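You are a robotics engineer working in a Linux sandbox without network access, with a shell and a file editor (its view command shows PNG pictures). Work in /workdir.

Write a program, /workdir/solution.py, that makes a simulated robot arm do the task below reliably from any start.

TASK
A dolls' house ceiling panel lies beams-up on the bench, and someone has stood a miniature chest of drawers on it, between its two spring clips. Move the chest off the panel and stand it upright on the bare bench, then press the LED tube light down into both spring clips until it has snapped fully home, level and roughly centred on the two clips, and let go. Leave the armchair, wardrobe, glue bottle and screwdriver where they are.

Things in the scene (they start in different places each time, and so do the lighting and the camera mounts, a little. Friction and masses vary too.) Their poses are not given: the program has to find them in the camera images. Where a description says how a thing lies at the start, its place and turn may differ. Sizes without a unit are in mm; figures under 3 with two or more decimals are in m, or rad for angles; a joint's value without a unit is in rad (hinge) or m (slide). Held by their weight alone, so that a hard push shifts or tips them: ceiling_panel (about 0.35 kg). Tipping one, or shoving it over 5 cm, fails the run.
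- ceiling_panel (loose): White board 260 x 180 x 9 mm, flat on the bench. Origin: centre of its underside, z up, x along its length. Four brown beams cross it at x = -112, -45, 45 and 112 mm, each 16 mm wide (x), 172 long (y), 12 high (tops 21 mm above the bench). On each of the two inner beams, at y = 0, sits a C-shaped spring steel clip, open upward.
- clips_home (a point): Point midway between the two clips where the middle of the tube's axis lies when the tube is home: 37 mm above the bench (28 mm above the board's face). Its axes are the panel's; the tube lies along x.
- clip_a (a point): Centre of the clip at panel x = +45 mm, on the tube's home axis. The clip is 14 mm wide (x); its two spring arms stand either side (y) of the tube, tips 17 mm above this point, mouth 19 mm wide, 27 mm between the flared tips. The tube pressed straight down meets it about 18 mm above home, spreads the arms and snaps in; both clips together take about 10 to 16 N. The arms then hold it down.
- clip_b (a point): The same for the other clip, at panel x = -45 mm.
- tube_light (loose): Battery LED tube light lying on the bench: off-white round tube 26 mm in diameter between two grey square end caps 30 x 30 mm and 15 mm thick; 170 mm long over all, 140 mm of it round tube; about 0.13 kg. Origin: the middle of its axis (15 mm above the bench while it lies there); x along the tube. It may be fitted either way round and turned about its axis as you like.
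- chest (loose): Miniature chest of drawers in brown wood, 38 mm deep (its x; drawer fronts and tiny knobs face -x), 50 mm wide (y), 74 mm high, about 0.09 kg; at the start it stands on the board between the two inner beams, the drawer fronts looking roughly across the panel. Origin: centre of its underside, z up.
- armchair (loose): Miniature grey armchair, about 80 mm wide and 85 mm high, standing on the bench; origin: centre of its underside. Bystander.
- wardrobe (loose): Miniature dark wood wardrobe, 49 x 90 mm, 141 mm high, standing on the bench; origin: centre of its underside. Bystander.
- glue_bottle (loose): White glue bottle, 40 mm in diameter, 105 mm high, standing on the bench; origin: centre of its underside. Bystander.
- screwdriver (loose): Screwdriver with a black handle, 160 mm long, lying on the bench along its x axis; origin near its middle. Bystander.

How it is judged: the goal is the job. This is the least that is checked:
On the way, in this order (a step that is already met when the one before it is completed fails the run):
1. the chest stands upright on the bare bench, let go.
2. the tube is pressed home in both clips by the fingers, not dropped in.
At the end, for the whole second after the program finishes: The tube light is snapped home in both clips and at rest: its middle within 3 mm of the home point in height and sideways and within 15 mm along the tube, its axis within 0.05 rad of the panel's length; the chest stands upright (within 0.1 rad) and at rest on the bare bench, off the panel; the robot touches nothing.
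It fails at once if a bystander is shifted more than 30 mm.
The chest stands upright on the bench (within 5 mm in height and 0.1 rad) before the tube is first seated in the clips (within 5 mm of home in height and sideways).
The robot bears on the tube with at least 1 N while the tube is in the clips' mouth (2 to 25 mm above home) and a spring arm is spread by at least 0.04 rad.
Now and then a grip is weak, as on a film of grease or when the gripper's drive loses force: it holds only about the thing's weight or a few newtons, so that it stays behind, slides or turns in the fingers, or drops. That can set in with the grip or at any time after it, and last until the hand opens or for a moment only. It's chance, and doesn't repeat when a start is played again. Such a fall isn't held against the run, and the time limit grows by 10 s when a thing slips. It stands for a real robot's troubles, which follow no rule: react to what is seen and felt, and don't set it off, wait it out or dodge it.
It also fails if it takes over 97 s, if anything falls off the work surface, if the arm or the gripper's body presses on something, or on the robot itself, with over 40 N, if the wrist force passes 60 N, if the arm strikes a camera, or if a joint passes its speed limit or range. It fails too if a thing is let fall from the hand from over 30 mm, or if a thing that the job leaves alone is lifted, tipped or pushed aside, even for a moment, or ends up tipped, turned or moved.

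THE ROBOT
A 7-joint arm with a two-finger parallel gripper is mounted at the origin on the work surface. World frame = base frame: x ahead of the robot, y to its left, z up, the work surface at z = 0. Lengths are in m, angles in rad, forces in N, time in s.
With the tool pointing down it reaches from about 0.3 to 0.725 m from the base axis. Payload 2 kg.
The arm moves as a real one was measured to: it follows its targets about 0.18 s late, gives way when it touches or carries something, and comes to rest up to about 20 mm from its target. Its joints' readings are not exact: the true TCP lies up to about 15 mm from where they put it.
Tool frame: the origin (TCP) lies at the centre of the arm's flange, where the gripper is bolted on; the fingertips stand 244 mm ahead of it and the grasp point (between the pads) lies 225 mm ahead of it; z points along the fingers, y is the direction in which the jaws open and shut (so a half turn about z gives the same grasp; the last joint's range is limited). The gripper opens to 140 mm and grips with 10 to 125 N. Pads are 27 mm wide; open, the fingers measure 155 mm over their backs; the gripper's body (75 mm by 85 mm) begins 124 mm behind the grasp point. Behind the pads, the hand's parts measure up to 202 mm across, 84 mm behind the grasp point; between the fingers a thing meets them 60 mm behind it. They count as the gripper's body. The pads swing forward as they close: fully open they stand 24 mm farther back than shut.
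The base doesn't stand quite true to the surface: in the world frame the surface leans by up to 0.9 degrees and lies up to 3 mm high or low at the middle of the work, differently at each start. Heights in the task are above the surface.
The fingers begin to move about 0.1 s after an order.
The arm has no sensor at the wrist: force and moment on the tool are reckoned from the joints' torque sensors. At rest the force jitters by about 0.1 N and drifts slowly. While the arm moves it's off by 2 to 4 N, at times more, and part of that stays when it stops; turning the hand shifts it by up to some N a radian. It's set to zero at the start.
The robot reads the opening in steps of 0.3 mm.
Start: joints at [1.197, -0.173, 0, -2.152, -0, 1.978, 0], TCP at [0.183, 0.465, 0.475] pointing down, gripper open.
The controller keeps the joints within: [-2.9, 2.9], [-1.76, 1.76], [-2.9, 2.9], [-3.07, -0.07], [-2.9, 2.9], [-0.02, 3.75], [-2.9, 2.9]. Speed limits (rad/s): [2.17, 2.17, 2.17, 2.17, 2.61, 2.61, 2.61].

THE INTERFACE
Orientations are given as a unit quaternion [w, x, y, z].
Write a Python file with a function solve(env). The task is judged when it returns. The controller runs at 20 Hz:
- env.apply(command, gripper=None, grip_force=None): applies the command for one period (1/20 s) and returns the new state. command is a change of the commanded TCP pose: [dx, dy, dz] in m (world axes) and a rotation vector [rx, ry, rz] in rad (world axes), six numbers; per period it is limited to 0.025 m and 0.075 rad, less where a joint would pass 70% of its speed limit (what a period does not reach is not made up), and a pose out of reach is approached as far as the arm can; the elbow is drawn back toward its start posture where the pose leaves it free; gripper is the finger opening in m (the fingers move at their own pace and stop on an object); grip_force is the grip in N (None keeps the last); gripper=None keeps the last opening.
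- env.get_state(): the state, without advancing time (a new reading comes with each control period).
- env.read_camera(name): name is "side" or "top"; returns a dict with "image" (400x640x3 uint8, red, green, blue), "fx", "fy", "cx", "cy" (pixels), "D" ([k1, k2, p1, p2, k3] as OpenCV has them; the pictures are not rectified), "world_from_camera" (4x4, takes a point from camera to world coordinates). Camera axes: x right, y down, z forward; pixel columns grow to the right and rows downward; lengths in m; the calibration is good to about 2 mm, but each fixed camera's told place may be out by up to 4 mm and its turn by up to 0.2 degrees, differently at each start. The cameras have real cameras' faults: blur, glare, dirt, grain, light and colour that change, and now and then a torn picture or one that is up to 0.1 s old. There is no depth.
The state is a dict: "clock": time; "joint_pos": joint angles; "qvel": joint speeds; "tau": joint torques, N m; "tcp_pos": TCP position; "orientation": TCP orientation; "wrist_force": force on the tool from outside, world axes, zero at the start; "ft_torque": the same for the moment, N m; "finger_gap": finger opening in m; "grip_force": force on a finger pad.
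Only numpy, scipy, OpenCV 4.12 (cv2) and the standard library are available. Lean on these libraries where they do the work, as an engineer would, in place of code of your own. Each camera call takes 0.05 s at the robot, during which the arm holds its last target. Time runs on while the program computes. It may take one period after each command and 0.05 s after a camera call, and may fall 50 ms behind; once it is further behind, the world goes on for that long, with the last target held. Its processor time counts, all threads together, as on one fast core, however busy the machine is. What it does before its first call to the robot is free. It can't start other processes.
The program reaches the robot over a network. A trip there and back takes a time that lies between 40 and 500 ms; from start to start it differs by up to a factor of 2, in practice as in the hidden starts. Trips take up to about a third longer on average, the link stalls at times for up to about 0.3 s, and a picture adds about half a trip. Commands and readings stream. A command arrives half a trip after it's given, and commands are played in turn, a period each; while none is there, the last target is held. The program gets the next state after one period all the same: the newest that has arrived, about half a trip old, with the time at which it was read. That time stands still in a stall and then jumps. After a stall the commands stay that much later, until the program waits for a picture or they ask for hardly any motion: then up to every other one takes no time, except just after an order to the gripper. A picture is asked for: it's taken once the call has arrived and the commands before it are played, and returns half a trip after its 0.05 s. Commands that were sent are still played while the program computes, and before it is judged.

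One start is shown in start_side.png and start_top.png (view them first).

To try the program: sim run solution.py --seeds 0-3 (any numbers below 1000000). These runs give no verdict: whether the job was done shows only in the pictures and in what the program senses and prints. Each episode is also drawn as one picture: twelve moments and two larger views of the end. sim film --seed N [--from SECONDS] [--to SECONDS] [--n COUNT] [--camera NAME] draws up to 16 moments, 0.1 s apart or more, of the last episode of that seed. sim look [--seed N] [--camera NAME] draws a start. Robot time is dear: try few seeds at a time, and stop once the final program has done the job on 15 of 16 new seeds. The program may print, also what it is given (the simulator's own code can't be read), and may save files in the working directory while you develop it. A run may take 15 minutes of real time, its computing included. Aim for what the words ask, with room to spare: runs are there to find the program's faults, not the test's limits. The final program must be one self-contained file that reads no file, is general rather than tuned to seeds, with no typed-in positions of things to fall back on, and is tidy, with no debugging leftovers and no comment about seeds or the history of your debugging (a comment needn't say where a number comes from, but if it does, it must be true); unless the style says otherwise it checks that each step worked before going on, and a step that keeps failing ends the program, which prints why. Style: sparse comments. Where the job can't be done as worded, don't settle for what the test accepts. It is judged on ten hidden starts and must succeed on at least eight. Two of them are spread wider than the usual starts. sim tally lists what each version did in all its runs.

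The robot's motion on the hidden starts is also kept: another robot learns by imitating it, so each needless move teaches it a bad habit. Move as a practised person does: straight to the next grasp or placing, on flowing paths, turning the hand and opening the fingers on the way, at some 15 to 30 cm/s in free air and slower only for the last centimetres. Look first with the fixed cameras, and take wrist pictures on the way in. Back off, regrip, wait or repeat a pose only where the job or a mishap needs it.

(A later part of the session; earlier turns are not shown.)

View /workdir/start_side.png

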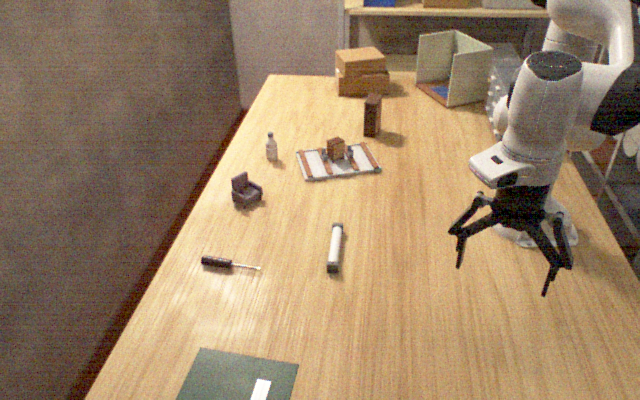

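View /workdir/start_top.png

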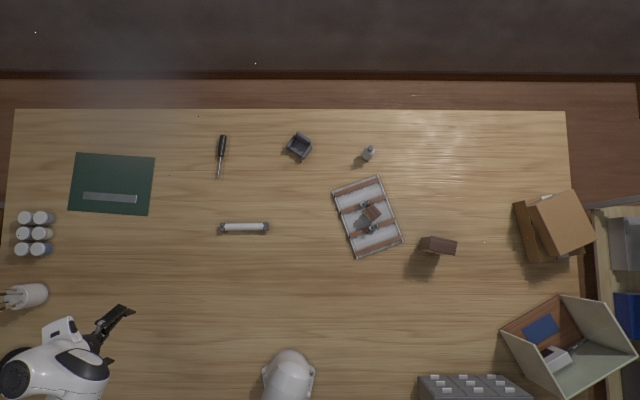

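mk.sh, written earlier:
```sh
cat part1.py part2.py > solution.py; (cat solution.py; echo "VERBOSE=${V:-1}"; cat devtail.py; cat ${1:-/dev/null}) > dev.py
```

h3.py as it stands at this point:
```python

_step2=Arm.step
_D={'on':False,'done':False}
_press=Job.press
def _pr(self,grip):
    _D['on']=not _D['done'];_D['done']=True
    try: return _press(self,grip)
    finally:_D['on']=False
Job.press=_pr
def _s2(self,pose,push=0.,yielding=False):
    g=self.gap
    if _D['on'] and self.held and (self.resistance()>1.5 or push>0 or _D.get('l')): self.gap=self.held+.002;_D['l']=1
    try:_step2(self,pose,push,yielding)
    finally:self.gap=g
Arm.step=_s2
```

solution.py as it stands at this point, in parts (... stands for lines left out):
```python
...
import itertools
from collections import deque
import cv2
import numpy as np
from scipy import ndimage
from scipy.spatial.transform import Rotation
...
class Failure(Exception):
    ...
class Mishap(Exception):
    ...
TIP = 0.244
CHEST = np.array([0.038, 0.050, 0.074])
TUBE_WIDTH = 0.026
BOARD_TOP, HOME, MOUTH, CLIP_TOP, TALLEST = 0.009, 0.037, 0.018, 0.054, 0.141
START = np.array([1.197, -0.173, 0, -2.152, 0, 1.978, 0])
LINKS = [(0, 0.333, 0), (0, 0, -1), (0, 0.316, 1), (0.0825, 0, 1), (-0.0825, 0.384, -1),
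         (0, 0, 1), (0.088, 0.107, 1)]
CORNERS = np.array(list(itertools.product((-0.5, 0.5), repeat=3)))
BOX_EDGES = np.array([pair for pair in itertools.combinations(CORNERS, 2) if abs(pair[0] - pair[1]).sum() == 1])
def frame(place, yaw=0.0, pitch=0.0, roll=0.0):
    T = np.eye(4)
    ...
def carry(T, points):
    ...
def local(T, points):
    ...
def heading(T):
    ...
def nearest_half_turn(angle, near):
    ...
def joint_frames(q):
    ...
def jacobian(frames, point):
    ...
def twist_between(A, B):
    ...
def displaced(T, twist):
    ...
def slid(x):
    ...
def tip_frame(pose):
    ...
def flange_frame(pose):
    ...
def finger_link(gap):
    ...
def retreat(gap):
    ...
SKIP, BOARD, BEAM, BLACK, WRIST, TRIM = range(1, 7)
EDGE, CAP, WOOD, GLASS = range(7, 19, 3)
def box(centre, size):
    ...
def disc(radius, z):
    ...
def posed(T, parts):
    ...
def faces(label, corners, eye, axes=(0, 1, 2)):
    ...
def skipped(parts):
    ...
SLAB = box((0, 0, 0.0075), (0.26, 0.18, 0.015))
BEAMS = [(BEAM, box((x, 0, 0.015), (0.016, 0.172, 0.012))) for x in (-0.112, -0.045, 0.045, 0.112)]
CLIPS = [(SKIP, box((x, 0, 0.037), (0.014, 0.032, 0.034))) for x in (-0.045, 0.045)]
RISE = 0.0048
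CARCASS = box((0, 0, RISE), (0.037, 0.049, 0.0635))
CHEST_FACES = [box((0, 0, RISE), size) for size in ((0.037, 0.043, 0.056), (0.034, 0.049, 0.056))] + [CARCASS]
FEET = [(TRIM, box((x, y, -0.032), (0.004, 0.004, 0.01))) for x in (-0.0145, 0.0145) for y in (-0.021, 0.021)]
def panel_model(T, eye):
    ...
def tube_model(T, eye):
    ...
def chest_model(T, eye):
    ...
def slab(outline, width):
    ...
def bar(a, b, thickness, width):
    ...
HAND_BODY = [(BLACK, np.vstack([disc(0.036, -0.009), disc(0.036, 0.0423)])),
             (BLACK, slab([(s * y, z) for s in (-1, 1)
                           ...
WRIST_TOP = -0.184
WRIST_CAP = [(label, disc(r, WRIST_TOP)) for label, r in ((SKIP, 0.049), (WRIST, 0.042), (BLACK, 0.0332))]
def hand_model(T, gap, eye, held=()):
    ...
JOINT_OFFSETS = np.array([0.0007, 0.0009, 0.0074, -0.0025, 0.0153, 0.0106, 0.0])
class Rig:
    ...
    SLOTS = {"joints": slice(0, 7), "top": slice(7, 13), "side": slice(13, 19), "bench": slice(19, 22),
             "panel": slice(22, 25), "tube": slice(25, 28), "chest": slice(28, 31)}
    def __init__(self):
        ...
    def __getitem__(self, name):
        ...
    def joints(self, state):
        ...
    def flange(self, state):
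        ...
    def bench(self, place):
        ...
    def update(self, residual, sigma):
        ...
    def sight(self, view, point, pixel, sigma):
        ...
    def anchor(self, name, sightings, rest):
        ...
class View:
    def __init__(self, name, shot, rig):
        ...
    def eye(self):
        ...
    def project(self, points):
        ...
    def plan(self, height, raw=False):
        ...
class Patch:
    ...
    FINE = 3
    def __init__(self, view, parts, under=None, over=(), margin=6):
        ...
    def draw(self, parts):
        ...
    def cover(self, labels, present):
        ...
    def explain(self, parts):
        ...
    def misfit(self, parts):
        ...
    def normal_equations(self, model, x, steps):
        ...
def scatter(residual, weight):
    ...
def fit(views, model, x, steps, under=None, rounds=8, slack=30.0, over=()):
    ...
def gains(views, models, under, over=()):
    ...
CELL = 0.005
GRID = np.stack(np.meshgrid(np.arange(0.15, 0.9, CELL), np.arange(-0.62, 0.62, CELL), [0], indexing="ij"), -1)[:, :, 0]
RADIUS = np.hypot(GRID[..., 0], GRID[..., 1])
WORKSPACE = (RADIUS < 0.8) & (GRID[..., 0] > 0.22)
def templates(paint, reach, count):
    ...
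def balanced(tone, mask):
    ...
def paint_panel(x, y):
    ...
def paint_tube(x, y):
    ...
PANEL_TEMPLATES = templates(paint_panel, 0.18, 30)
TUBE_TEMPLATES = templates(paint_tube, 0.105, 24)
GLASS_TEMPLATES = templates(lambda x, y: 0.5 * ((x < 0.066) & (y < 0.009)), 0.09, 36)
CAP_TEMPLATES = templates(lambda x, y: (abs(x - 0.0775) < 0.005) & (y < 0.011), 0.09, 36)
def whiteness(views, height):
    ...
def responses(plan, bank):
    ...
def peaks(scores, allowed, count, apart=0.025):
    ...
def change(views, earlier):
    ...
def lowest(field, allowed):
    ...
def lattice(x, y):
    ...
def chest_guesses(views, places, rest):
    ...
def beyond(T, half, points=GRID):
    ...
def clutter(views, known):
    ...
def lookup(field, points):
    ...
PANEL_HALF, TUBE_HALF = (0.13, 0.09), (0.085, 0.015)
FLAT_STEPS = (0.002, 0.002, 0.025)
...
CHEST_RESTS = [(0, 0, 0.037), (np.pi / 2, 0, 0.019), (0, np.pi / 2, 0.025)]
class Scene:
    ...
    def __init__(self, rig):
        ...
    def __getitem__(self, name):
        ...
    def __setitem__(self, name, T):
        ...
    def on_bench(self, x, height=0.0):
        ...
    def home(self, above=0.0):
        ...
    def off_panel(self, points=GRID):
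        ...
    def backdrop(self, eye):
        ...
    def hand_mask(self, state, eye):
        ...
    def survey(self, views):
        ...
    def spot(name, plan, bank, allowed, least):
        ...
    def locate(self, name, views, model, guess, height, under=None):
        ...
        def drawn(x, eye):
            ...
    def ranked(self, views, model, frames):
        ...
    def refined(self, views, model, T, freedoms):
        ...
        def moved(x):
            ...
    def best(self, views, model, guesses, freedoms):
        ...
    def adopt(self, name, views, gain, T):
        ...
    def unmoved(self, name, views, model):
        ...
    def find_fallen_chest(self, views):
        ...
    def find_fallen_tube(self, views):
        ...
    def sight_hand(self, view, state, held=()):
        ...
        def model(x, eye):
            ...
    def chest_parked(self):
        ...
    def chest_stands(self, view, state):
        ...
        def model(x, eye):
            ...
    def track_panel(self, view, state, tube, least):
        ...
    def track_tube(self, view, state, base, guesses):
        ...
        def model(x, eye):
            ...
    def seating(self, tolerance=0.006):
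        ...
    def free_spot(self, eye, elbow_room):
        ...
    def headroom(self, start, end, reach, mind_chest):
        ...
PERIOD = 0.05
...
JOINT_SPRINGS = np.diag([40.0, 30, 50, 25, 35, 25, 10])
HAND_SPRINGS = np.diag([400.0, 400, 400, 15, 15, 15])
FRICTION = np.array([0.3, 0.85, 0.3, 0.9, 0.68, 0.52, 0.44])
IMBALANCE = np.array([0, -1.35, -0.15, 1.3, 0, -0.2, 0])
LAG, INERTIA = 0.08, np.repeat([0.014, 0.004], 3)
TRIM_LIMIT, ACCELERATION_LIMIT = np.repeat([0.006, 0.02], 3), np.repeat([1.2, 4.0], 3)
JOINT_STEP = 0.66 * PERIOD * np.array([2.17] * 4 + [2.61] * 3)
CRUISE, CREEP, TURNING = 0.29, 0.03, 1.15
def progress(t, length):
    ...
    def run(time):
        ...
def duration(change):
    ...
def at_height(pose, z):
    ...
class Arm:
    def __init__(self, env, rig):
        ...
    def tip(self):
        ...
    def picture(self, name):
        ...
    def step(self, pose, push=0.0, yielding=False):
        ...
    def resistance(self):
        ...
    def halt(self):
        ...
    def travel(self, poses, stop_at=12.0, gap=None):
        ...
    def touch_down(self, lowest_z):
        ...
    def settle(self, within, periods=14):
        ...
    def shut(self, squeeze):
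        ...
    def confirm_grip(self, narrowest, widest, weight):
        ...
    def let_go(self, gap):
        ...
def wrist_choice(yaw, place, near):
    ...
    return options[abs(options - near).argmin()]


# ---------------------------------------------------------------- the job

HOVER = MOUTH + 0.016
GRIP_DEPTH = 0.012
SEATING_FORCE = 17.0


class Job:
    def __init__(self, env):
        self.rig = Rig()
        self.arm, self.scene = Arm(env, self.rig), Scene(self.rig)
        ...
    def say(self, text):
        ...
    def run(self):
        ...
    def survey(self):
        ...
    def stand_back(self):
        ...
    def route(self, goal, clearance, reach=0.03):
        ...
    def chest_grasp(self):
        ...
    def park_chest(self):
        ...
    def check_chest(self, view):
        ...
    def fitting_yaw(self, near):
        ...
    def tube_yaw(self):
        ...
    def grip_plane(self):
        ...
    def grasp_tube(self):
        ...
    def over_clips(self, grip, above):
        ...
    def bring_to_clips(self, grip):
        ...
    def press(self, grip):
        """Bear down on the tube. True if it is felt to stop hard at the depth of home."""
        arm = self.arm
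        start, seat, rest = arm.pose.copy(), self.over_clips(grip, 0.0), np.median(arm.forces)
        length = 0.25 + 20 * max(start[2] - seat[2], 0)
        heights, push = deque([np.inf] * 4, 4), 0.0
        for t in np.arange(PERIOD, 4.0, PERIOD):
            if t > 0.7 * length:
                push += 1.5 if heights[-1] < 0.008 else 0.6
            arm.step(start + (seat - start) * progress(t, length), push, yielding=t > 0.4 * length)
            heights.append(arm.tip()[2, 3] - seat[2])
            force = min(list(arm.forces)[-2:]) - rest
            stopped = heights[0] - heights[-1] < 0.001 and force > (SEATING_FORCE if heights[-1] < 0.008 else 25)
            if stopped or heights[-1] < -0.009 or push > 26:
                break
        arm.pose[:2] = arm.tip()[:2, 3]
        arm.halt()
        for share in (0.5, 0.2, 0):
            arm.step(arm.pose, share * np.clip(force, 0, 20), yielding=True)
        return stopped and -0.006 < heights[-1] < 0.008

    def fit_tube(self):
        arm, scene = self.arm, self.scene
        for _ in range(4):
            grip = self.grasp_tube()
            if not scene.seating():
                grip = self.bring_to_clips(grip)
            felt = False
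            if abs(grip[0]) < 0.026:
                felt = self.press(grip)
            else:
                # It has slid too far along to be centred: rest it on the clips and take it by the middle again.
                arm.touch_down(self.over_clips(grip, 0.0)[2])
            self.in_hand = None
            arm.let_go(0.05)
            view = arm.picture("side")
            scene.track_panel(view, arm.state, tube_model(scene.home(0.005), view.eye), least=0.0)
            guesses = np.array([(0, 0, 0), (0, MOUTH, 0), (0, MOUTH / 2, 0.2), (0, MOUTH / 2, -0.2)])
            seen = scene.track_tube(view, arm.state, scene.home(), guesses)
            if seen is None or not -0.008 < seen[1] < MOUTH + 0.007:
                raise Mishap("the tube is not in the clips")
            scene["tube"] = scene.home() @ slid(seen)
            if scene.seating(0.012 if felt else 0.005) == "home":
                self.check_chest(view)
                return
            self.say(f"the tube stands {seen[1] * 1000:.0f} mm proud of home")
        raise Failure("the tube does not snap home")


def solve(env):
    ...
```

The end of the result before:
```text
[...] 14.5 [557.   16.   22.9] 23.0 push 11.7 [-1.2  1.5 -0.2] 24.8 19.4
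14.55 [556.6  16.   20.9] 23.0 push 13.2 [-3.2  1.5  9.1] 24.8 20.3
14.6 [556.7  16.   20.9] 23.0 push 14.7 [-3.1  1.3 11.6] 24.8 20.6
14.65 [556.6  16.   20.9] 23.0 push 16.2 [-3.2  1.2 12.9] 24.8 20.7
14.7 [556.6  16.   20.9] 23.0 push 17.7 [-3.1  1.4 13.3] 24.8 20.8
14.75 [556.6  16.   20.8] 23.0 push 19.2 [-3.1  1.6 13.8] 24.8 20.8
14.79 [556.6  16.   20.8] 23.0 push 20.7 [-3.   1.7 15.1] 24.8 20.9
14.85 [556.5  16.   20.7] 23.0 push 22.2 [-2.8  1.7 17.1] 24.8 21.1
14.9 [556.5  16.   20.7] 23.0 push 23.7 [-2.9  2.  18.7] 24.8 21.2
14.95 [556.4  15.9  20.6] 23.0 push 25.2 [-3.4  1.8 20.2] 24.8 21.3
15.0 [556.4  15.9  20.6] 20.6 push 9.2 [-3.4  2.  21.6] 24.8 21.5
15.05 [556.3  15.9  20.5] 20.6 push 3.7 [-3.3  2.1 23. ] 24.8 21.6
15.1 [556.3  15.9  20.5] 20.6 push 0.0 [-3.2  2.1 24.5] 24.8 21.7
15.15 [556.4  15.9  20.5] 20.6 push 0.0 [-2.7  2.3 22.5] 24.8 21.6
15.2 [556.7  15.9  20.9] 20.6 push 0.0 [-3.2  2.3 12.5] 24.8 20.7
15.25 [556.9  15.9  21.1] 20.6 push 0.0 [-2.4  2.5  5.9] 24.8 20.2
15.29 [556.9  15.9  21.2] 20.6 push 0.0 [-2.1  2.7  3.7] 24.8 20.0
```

```bash
cd /workdir && sed -i 's/self.held+.002/self.held+.0045/' h3.py && V=0 sh mk.sh h3.py; sim run dev.py --seeds 26-27
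```

```text
seed 26: ran (21.93 s, 0.97 s of it while the program computed)
  peaks (forces smoothed over 0.04 s; joint_speed as a share of its limit): {'wrist_N': 23.73, 'joint_speed': 0.56}
  printed:
    16.3 s: the tube stands 22 mm proud of home
    20.5 s: the chest stands on the bench and the tube is home
    log 44892
    weak []
    10.74 chest_stands (True, array([-0.0038,  0.0013, -0.051 ]))
    10.95 grasp_tube [0.0001 0.0107 0.    ]
    14.22 track_panel [ 0.0002 -0.     -0.0042]
    14.22 track_tube [0.0031 0.0109 0.0079]
    15.86 press False
    16.28 track_panel [0.0002 0.001  0.0004]
    16.28 track_tube [ 0.0043  0.0225 -0.0135]
    17.3 grasp_tube [-0.0015  0.0125  0.    ]
    19.2 press True
    19.62 track_panel [-0.0016  0.0023 -0.0034]
    19.62 track_tube [ 0.0024 -0.0001 -0.0205]
    19.62 chest_stands (True, array([-0.0027,  0.0016,  0.0138]))
seed 27: ran (23.11 s, 0.58 s of it while the program computed)
  peaks (forces smoothed over 0.04 s; joint_speed as a share of its limit): {'wrist_N': 24.57, 'joint_speed': 0.6}
  printed:
    17.0 s: the tube stands 19 mm proud of home
    21.7 s: the chest stands on the bench and the tube is home
    log 40334
    weak []
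    10.84 chest_stands (True, array([ 0.0016, -0.0007,  0.0498]))
    11.05 grasp_tube [-0.0014  0.0121  0.    ]
    14.93 track_panel [0.0001 0.     0.0015]
    14.93 track_tube [-0.0032  0.0135  0.0067]
    16.57 press False
    17.04 track_panel [ 0.0006 -0.0001  0.0065]
    17.04 track_tube [0.001  0.0189 0.0091]
    18.04 grasp_tube [-0.0008  0.013   0.    ]
    20.08 press False
    20.81 track_panel [-0.0007  0.002   0.0065]
    20.81 track_tube [-0.002   0.0003  0.0086]
    20.81 chest_stands (True, array([ 0.0018, -0.0009,  0.0554]))
seed 26 drawn, picture: /workdir/pics/film_36_26.png
seed 27 drawn, picture: /workdir/pics/film_36_27.png
2 run
```

```bash
cd /workdir && python3 - <<'E'
import pickle,numpy as np
np.set_printoptions(suppress=True,precision=1,linewidth=200)
for k in (40334,):
    L=pickle.load(open(f'data/r{k}.pkl','rb'))
    for s in L['steps']:
        st=s[0]
        if 15.2<st['clock']<20.6: print(round(st['clock'],2),(s[2][:3,3]*1e3),round(s[1][2]*1e3,1),'push',round(s[3],1),st['wrist_force'],round(st['finger_gap']*1e3,1),round(st['grip_force'],1))
    print()
E
```

View /workdir/pics/film_36_27.png

```text
15.23 [ 548.  -242.1   56.6] 53.8 push 0.0 [-3.4 -0.3 -2.1] 22.6 59.8
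15.29 [ 547.7 -242.9   56.6] 51.5 push 0.0 [-2.8 -0.3 -2. ] 22.6 59.8
15.34 [ 547.7 -243.5   56.2] 48.7 push 0.0 [-2.7 -0.7 -2.7] 22.6 59.8
15.39 [ 547.8 -244.    55.2] 45.5 push 0.0 [-3.2 -0.6 -1.9] 22.6 59.8
15.43 [ 548.1 -244.1   53.9] 41.9 push 0.0 [-4.2 -0.3 -1.7] 22.6 59.8
15.49 [ 548.4 -243.9   51.2] 38.2 push 0.0 [-3.7 -0.8 -1.1] 22.6 59.8
15.54 [ 548.6 -243.8   48.1] 34.6 push 0.0 [-2.7  0.  -1. ] 22.6 59.8
15.59 [ 548.7 -243.8   44.7] 31.3 push 0.0 [-1.6 -2.   0.1] 22.6 59.9
15.63 [ 549.  -244.4   41.9] 28.5 push 0.0 [-3.8 -2.   0.4] 22.6 59.9
15.68 [ 549.7 -245.1   39.6] 26.1 push 0.6 [-4.5 -0.2 10.8] 22.6 60.9
15.74 [ 549.9 -244.8   39.3] 24.4 push 1.2 [-5.1  0.3 10.2] 22.6 60.7
15.78 [ 549.9 -244.7   39.2] 23.2 push 1.8 [-5.1  0.3 10.2] 22.6 60.8
15.84 [ 550.3 -244.6   38.5] 22.5 push 2.4 [-2.7 -0.8  1.3] 27.1 0.0
15.89 [ 550.5 -244.3   36.4] 22.2 push 3.0 [-3.1 -0.2  1. ] 27.1 0.0
15.94 [ 550.4 -244.    33.5] 22.1 push 3.6 [-4.  -1.   1.2] 27.1 0.6
15.99 [ 550.3 -244.    30.4] 22.1 push 4.2 [-2.5 -0.6  0.4] 27.1 0.1
16.04 [ 549.9 -243.9   27.4] 22.1 push 4.8 [-2.  -1.9  0.7] 27.1 0.4
16.07 [ 549.7 -243.8   25.5] 22.1 push 6.3 [-3.2 -1.7  0.8] 27.1 0.2
16.13 [ 549.2 -243.7   22.5] 22.1 push 7.8 [-2.7 -0.9  0.6] 27.1 0.3
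16.18 [ 548.8 -243.6   20.4] 22.1 push 9.3 [-2.8 -2.8 -0.4] 27.1 0.4
16.24 [ 548.4 -243.4   18.3] 22.1 push 10.8 [-3.7 -1.6  0.9] 27.1 0.4
16.28 [ 548.1 -243.3   17. ] 22.1 push 12.3 [-3.1 -2.2  2.3] 27.1 0.5
16.34 [ 547.6 -243.2   15. ] 22.1 push 13.8 [-2.7 -1.5  1.7] 27.1 0.6
16.39 [ 546.9 -243.    13.2] 22.1 push 15.3 [-4.  -2.3  1.5] 27.1 0.6
16.43 [ 546.3 -242.8   11.4] 22.1 push 16.8 [-3.4 -1.2  1.3] 27.1 0.6
16.49 [ 545.3 -242.6    8.7] 11.4 push 1.5 [-6.4 -0.1 17.5] 27.1 12.4
16.54 [ 545.5 -242.6    8.8] 11.4 push 0.6 [-3.9 -0.7  7.4] 27.1 3.8
16.57 [ 545.4 -242.7    8.7] 11.4 push 0.0 [-3.4  0.1  8.6] 27.1 4.0
16.64 [ 545.6 -242.8    8.8] 11.4 push 0.0 [-4.2 -0.3  8.4] 27.1 4.3
16.68 [ 545.8 -242.8    9.1] 11.4 push 0.0 [-4.4 -0.2  2.3] 27.1 1.0
16.73 [ 546.6 -242.9    9.3] 11.4 push 0.0 [-3.  -0.4  0.2] 27.1 0.3
16.78 [ 546.7 -243.     9.4] 11.4 push 0.0 [-3.4 -0.5  0.8] 27.1 0.4
16.84 [ 546.8 -242.6    9.3] 11.4 push 0.0 [-2.9 -0.8  1. ] 37.1 0.0
17.09 [ 547.7 -240.5    9.1] 11.7 push 0.0 [-1.7 -0.2  1.4] 49.9 0.0
17.13 [ 547.6 -240.5    9.1] 13.7 push 0.0 [-1.6 -0.   1.7] 49.9 0.0
17.19 [ 547.6 -240.6    9.1] 17.9 push 0.0 [-2.1  0.2  2.2] 49.9 0.0
17.24 [ 547.5 -241.     9.2] 24.1 push 0.0 [-2.4 -0.1  1.3] 49.9 0.0
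17.29 [ 547.5 -242.2   10. ] 31.0 push 0.0 [-2.7  0.2  0.2] 49.9 0.0
17.33 [ 547.6 -243.3   11.8] 36.8 push 0.0 [-1.5  0.7 -1.9] 49.9 0.0
17.38 [ 547.8 -244.2   16. ] 40.5 push 0.0 [-1.6 -0.7 -1.7] 49.9 0.0
17.44 [ 548.  -244.8   23.7] 42.0 push 0.0 [-2.8 -0.  -0.6] 49.9 0.0
17.49 [ 548.4 -245.3   31.3] 42.1 push 0.0 [-2.8 -0.5  1.4] 49.9 0.0
17.52 [ 548.8 -245.6   36. ] 42.1 push 0.0 [-3.1 -0.2  0.7] 49.9 0.0
17.58 [ 549.5 -246.2   41.7] 42.1 push 0.0 [-2.4 -1.4  1.5] 49.9 0.0
17.64 [ 549.  -246.    43.5] 42.1 push 0.0 [-2.3 -1.6  0.5] 49.9 0.0
17.69 [ 548.1 -245.5   43. ] 42.1 push 0.0 [-3.   0.3 -0.6] 49.9 0.0
17.74 [ 547.1 -245.1   42.1] 42.1 push 0.0 [-3.2  1.3 -0.9] 49.9 0.0
17.78 [ 546.6 -244.9   41.7] 42.1 push 0.0 [-3.7 -0.2 -0.3] 49.9 0.0
17.84 [ 546.4 -244.8   41.5] 42.1 push 0.0 [-3.5 -0.2 -0. ] 49.9 0.0
17.88 [ 546.4 -244.7   41.4] 42.1 push 0.0 [-3.8 -0.1  0.1] 42.1 0.0
17.94 [ 546.4 -244.7   41.4] 42.1 push 0.0 [-3.7 -0.  -0.1] 27.6 0.0
17.99 [ 546.5 -244.5   41.6] 42.1 push 0.0 [-3.3 -0.1 -0. ] 22.6 59.4
18.04 [ 546.5 -244.5   41.6] 42.1 push 0.0 [-2.9 -0.3  0.5] 22.6 59.5
18.07 [ 546.5 -244.5   41.6] 42.0 push 0.0 [-2.8 -0.5  0.7] 22.6 59.5
18.07 [ 546.5 -244.5   41.6] 41.6 push 0.0 [-2.8 -0.5  0.7] 22.6 59.5
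18.07 [ 546.5 -244.5   41.6] 40.6 push 0.0 [-2.8 -0.5  0.7] 22.6 59.5
18.23 [ 546.5 -244.5   41.5] 38.8 push 0.0 [-2.9 -0.7  1.7] 22.6 59.6
18.29 [ 546.5 -244.5   41.5] 36.4 push 0.0 [-2.6 -0.8  1.8] 22.6 59.6
18.34 [ 546.5 -244.5   41.5] 33.6 push 0.0 [-2.5 -0.9  1.7] 22.6 59.6
18.39 [ 546.5 -244.5   41.6] 30.5 push 0.0 [-2.1 -0.9  0.2] 22.6 59.5
18.43 [ 546.5 -244.6   41.6] 27.8 push 0.0 [-2.5 -0.4  1.1] 22.6 59.5
18.48 [ 546.5 -244.6   41.6] 25.5 push 0.6 [-2.8 -0.4  1.9] 22.6 59.6
18.54 [ 546.6 -244.6   41.6] 23.9 push 1.2 [-3.  -0.4  3.4] 22.6 59.7
18.59 [ 546.6 -244.6   41.5] 23.0 push 1.8 [-3.4  0.   4.9] 22.6 59.8
18.63 [ 546.6 -244.5   41.4] 22.7 push 2.4 [-3.6 -0.7  5.4] 22.6 59.8
18.68 [ 546.9 -244.4   41.1] 22.7 push 3.0 [-3.3 -0.8  7. ] 22.6 59.9
18.74 [ 547.2 -244.5   40.7] 22.7 push 3.6 [-4.2 -0.6  7.6] 22.6 60.1
18.79 [ 547.4 -244.5   40.5] 22.7 push 4.2 [-4.8  0.3  7.4] 22.6 60.1
18.84 [ 547.4 -244.6   40.4] 22.7 push 4.8 [-4.5  0.1  7.9] 22.6 60.2
18.88 [ 547.4 -244.5   40.4] 22.7 push 5.4 [-4.7  0.   8.3] 22.6 60.2
18.94 [ 547.4 -244.5   40.4] 22.7 push 6.0 [-4.8 -0.3  9. ] 22.6 60.2
18.98 [ 547.4 -244.5   40.3] 22.7 push 6.6 [-4.9 -0.6  9.2] 22.6 60.3
19.04 [ 547.5 -244.4   40. ] 22.7 push 7.2 [-4.7 -0.9 10.1] 22.6 60.4
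19.07 [ 547.6 -244.4   39.8] 22.7 push 7.8 [-4.8 -0.5 10.6] 22.6 60.4
19.13 [ 547.8 -244.4   39.2] 22.7 push 8.4 [-4.5 -0.1 11.3] 22.6 60.5
19.18 [ 547.9 -244.4   38.7] 22.7 push 9.0 [-3.6 -0.3 11.3] 22.6 60.5
19.23 [ 548.1 -244.4   38.2] 22.7 push 9.6 [-4.6 -0.9 11.7] 22.6 60.5
19.27 [ 548.2 -244.4   37.4] 22.7 push 10.2 [-3.7 -1.1 10.8] 22.6 60.4
19.34 [ 548.4 -244.3   35.8] 22.7 push 10.8 [-2.7  0.2  9.7] 22.6 60.4
19.39 [ 548.5 -244.2   34.1] 22.7 push 11.4 [-3.1 -1.   8.2] 22.6 60.2
19.43 [ 548.3 -244.1   32.1] 22.7 push 12.0 [-2.6 -2.8  4.4] 22.6 59.9
19.49 [ 547.6 -243.9   27.8] 22.7 push 12.6 [-2.  -0.9 -0.3] 22.6 59.3
19.54 [ 545.6 -242.9   22. ] 22.7 push 14.1 [-19.3   7.6  89.2] 22.6 71.2
19.59 [ 546.1 -243.1   22.3] 22.7 push 15.6 [-4.9 -0.6 12.4] 22.6 60.7
19.64 [ 546.1 -243.1   22.2] 22.7 push 17.1 [-4.6 -0.1 12.1] 22.6 60.6
19.68 [ 546.1 -243.1   22.2] 22.7 push 18.6 [-4.3 -0.1 12.4] 22.6 60.6
19.73 [ 546.1 -243.1   22.2] 22.7 push 20.1 [-4.4 -0.2 12.6] 22.6 60.6
19.79 [ 546.1 -243.1   22.2] 22.7 push 21.6 [-4.4 -0.4 12.9] 22.6 60.7
19.84 [ 546.1 -243.1   22.2] 22.7 push 23.1 [-4.5 -0.5 12.9] 22.6 60.7
19.89 [ 546.1 -243.1   22.2] 22.7 push 24.6 [-4.7 -0.5 14. ] 22.6 60.8
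19.94 [ 546.  -243.    22.1] 22.7 push 26.1 [-4.8 -0.4 15.4] 22.6 60.9
19.99 [ 546.  -243.    22.1] 22.1 push 6.9 [-4.9 -0.5 17. ] 22.6 61.1
20.04 [ 546. -243.   22.] 22.1 push 2.8 [-4.8 -0.4 18.4] 22.6 61.2
20.08 [ 545.9 -243.    22. ] 22.1 push 0.0 [-5.  -0.5 19.8] 22.6 61.3
20.13 [ 545.9 -243.    21.9] 22.1 push 0.0 [-5.3 -0.5 21.2] 22.6 61.5
20.19 [ 545.9 -242.9   21.9] 22.1 push 0.0 [-5.5 -0.4 23.3] 22.6 61.7
20.23 [ 545.8 -242.9   21.8] 22.1 push 0.0 [-5.6 -0.3 24.5] 22.6 61.8
20.29 [ 545.9 -243.    22. ] 22.1 push 0.0 [-4.6 -0.9 18.6] 22.6 61.3
20.34 [ 546.3 -243.1   22.4] 22.1 push 0.0 [-4.2 -0.8  7.8] 22.6 60.2
20.38 [ 546.4 -243.2   22.6] 22.1 push 0.0 [-4.3 -0.3  1.8] 22.6 59.7
20.43 [ 546.4 -243.2   22.6] 22.1 push 0.0 [-3.5 -0.2  0.5] 22.6 59.6
20.48 [ 546.4 -243.    22.4] 22.1 push 0.0 [-2.1 -0.6 -0.7] 32.6 0.0
```

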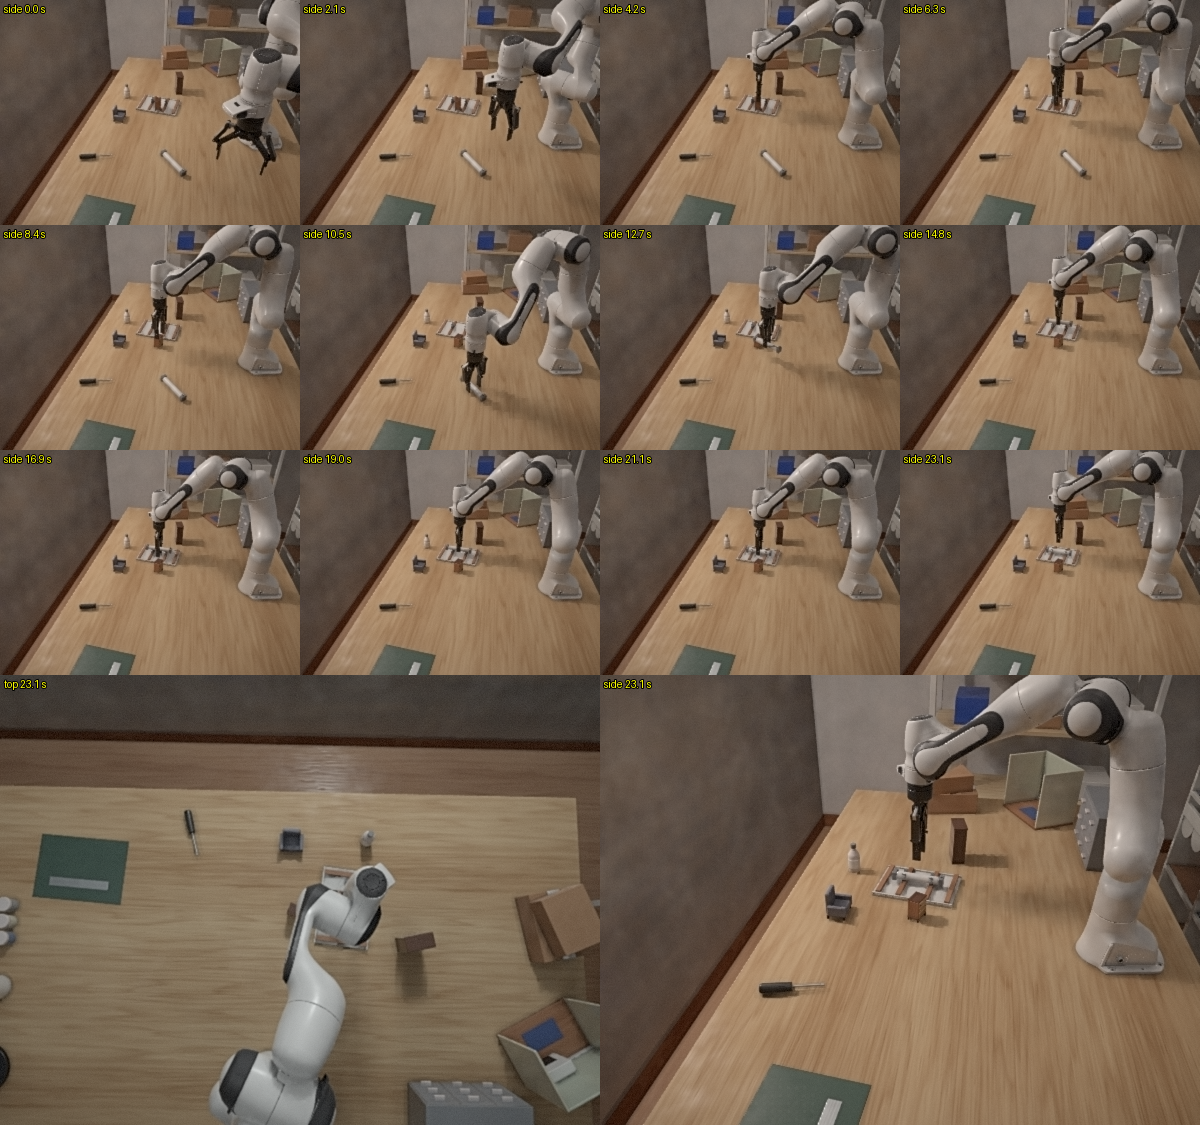

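```bash
cd /workdir && python3 - <<'E'
def sub(f,a,b):
    s=open(f).read(); assert s.count(a)==1,(a,s.count(a)); open(f,'w').write(s.replace(a,b))
q='part2.py'
sub(q,"SEATING_FORCE = 17.0","SEATING_FORCE, MOST_PUSH = 17.0, 25.0")
sub(q,"np.arange(PERIOD, 4.0, PERIOD)","np.arange(PERIOD, 3.6, PERIOD)")
sub(q,"push += 1.5 if heights[-1] < 0.008 else 0.6","push = min(push + (1.5 if heights[-1] < 0.008 else 0.6), MOST_PUSH)")
sub(q,'''            stopped = heights[0] - heights[-1] < 0.001 and force > (SEATING_FORCE if heights[-1] < 0.008 else 25)
            if stopped or heights[-1] < -0.009 or push > 26:
''','''            enough = SEATING_FORCE if heights[-1] < 0.008 else MOST_PUSH
            stopped = heights[0] - heights[-1] < 0.001 and force > enough
            if stopped or heights[-1] < -0.009:
''')
sub(q,'''            if scene.seating(0.012 if felt else 0.005) == "home":
                self.check_chest(view)
                return
            self.say(f"the tube stands {seen[1] * 1000:.0f} mm proud of home")
''','''            self.say(f"{'a' if felt else 'no'} hard stop was felt; the tube is seen {seen[1] * 1000:+.0f} mm over home")
            if scene.seating(0.012 if felt else 0.005) == "home":
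                self.check_chest(view)
                return
''')
E
V=0 sh mk.sh h.py; awk 'length>120' solution.py; sim run dev.py --seeds 28-29;V=0 sh mk.sh h2.py; sim run dev.py --seeds 30
```

```text
seed 28: ran (17.33 s, 0.73 s of it while the program computed)
  peaks (forces smoothed over 0.04 s; joint_speed as a share of its limit): {'wrist_N': 23.67, 'joint_speed': 0.58}
  printed:
    HARNESS drop [ 0.4713 -0.0339  0.1194]
    15.0 s: a hard stop was felt; the tube is seen +1 mm over home
    15.9 s: the chest stands on the bench and the tube is home
    log 42793
    weak []
    8.88 chest_stands (True, array([ 0.0052, -0.008 ,  0.1178]))
    9.03 grasp_tube [-0.0007  0.0107  0.    ]
    12.3 track_panel [ 0.0004  0.0001 -0.0038]
    12.3 track_tube [-0.0026  0.0127  0.0231]
    14.5 press True
    15.02 track_panel [-0.0002 -0.0004  0.0051]
    15.02 track_tube [-0.0012  0.0008  0.0062]
    15.02 chest_stands (True, array([ 0.0025, -0.0084,  0.0819]))
seed 29: ran (40.52 s, 2.2 s of it while the program computed)
  peaks (forces smoothed over 0.04 s; joint_speed as a share of its limit): {'wrist_N': 21.93, 'joint_speed': 0.65}
  printed:
    HARNESS drop [0.5095 0.2462 0.1155]
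    5.3 s: the thing slipped out of the fingers
    14.7 s: the chest had fallen; checking how it stands now
    24.3 s: the chest had fallen; checking how it stands now
    38.2 s: a hard stop was felt; the tube is seen +0 mm over home
    39.1 s: the chest stands on the bench and the tube is home
    log 44119
    weak []
    30.54 grasp_tube [-0.0019  0.012   0.    ]
    35.26 track_panel [ 0.     -0.0002  0.0011]
    35.26 track_tube [-0.0067  0.0133  0.0222]
    37.7 press True
    38.2 track_panel [-0.0005 -0.0013  0.0008]
    38.2 track_tube [-0.0029  0.      0.0072]
    38.2 chest_stands (None, array([-0.0029,  0.    ,  0.0072]))
seed 28 drawn, picture: /workdir/pics/film_38_28.png
seed 29 drawn, picture: /workdir/pics/film_38_29.png
2 run
seed 30: ran (22.79 s, 2.03 s of it while the program computed)
  peaks (forces smoothed over 0.04 s; joint_speed as a share of its limit): {'wrist_N': 24.32, 'joint_speed': 0.48}
  printed:
    HARNESS drop [0.4926 0.0686 0.0975]
    11.5 s: the thing slipped out of the fingers
    20.5 s: a hard stop was felt; the tube is seen +4 mm over home
    21.4 s: the chest stands on the bench and the tube is home
    log 40656
    weak []
    9.07 chest_stands (True, array([ 0.0013,  0.0014, -0.0488]))
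    9.27 grasp_tube [-0.0012  0.0113  0.    ]
    17.77 grasp_tube [0.001  0.0108 0.    ]
    19.87 press True
    20.5 track_panel [-0.0024  0.0001 -0.0013]
    20.5 track_tube [ 0.0037  0.0036 -0.0096]
    20.5 chest_stands (None, array([ 0.0037,  0.0036, -0.0096]))
seed 30 drawn, picture: /workdir/pics/film_39_30.png
1 run
```

View /workdir/pics/film_38_29.png

View /workdir/pics/film_39_30.png

View /workdir/pics/film_38_28.png

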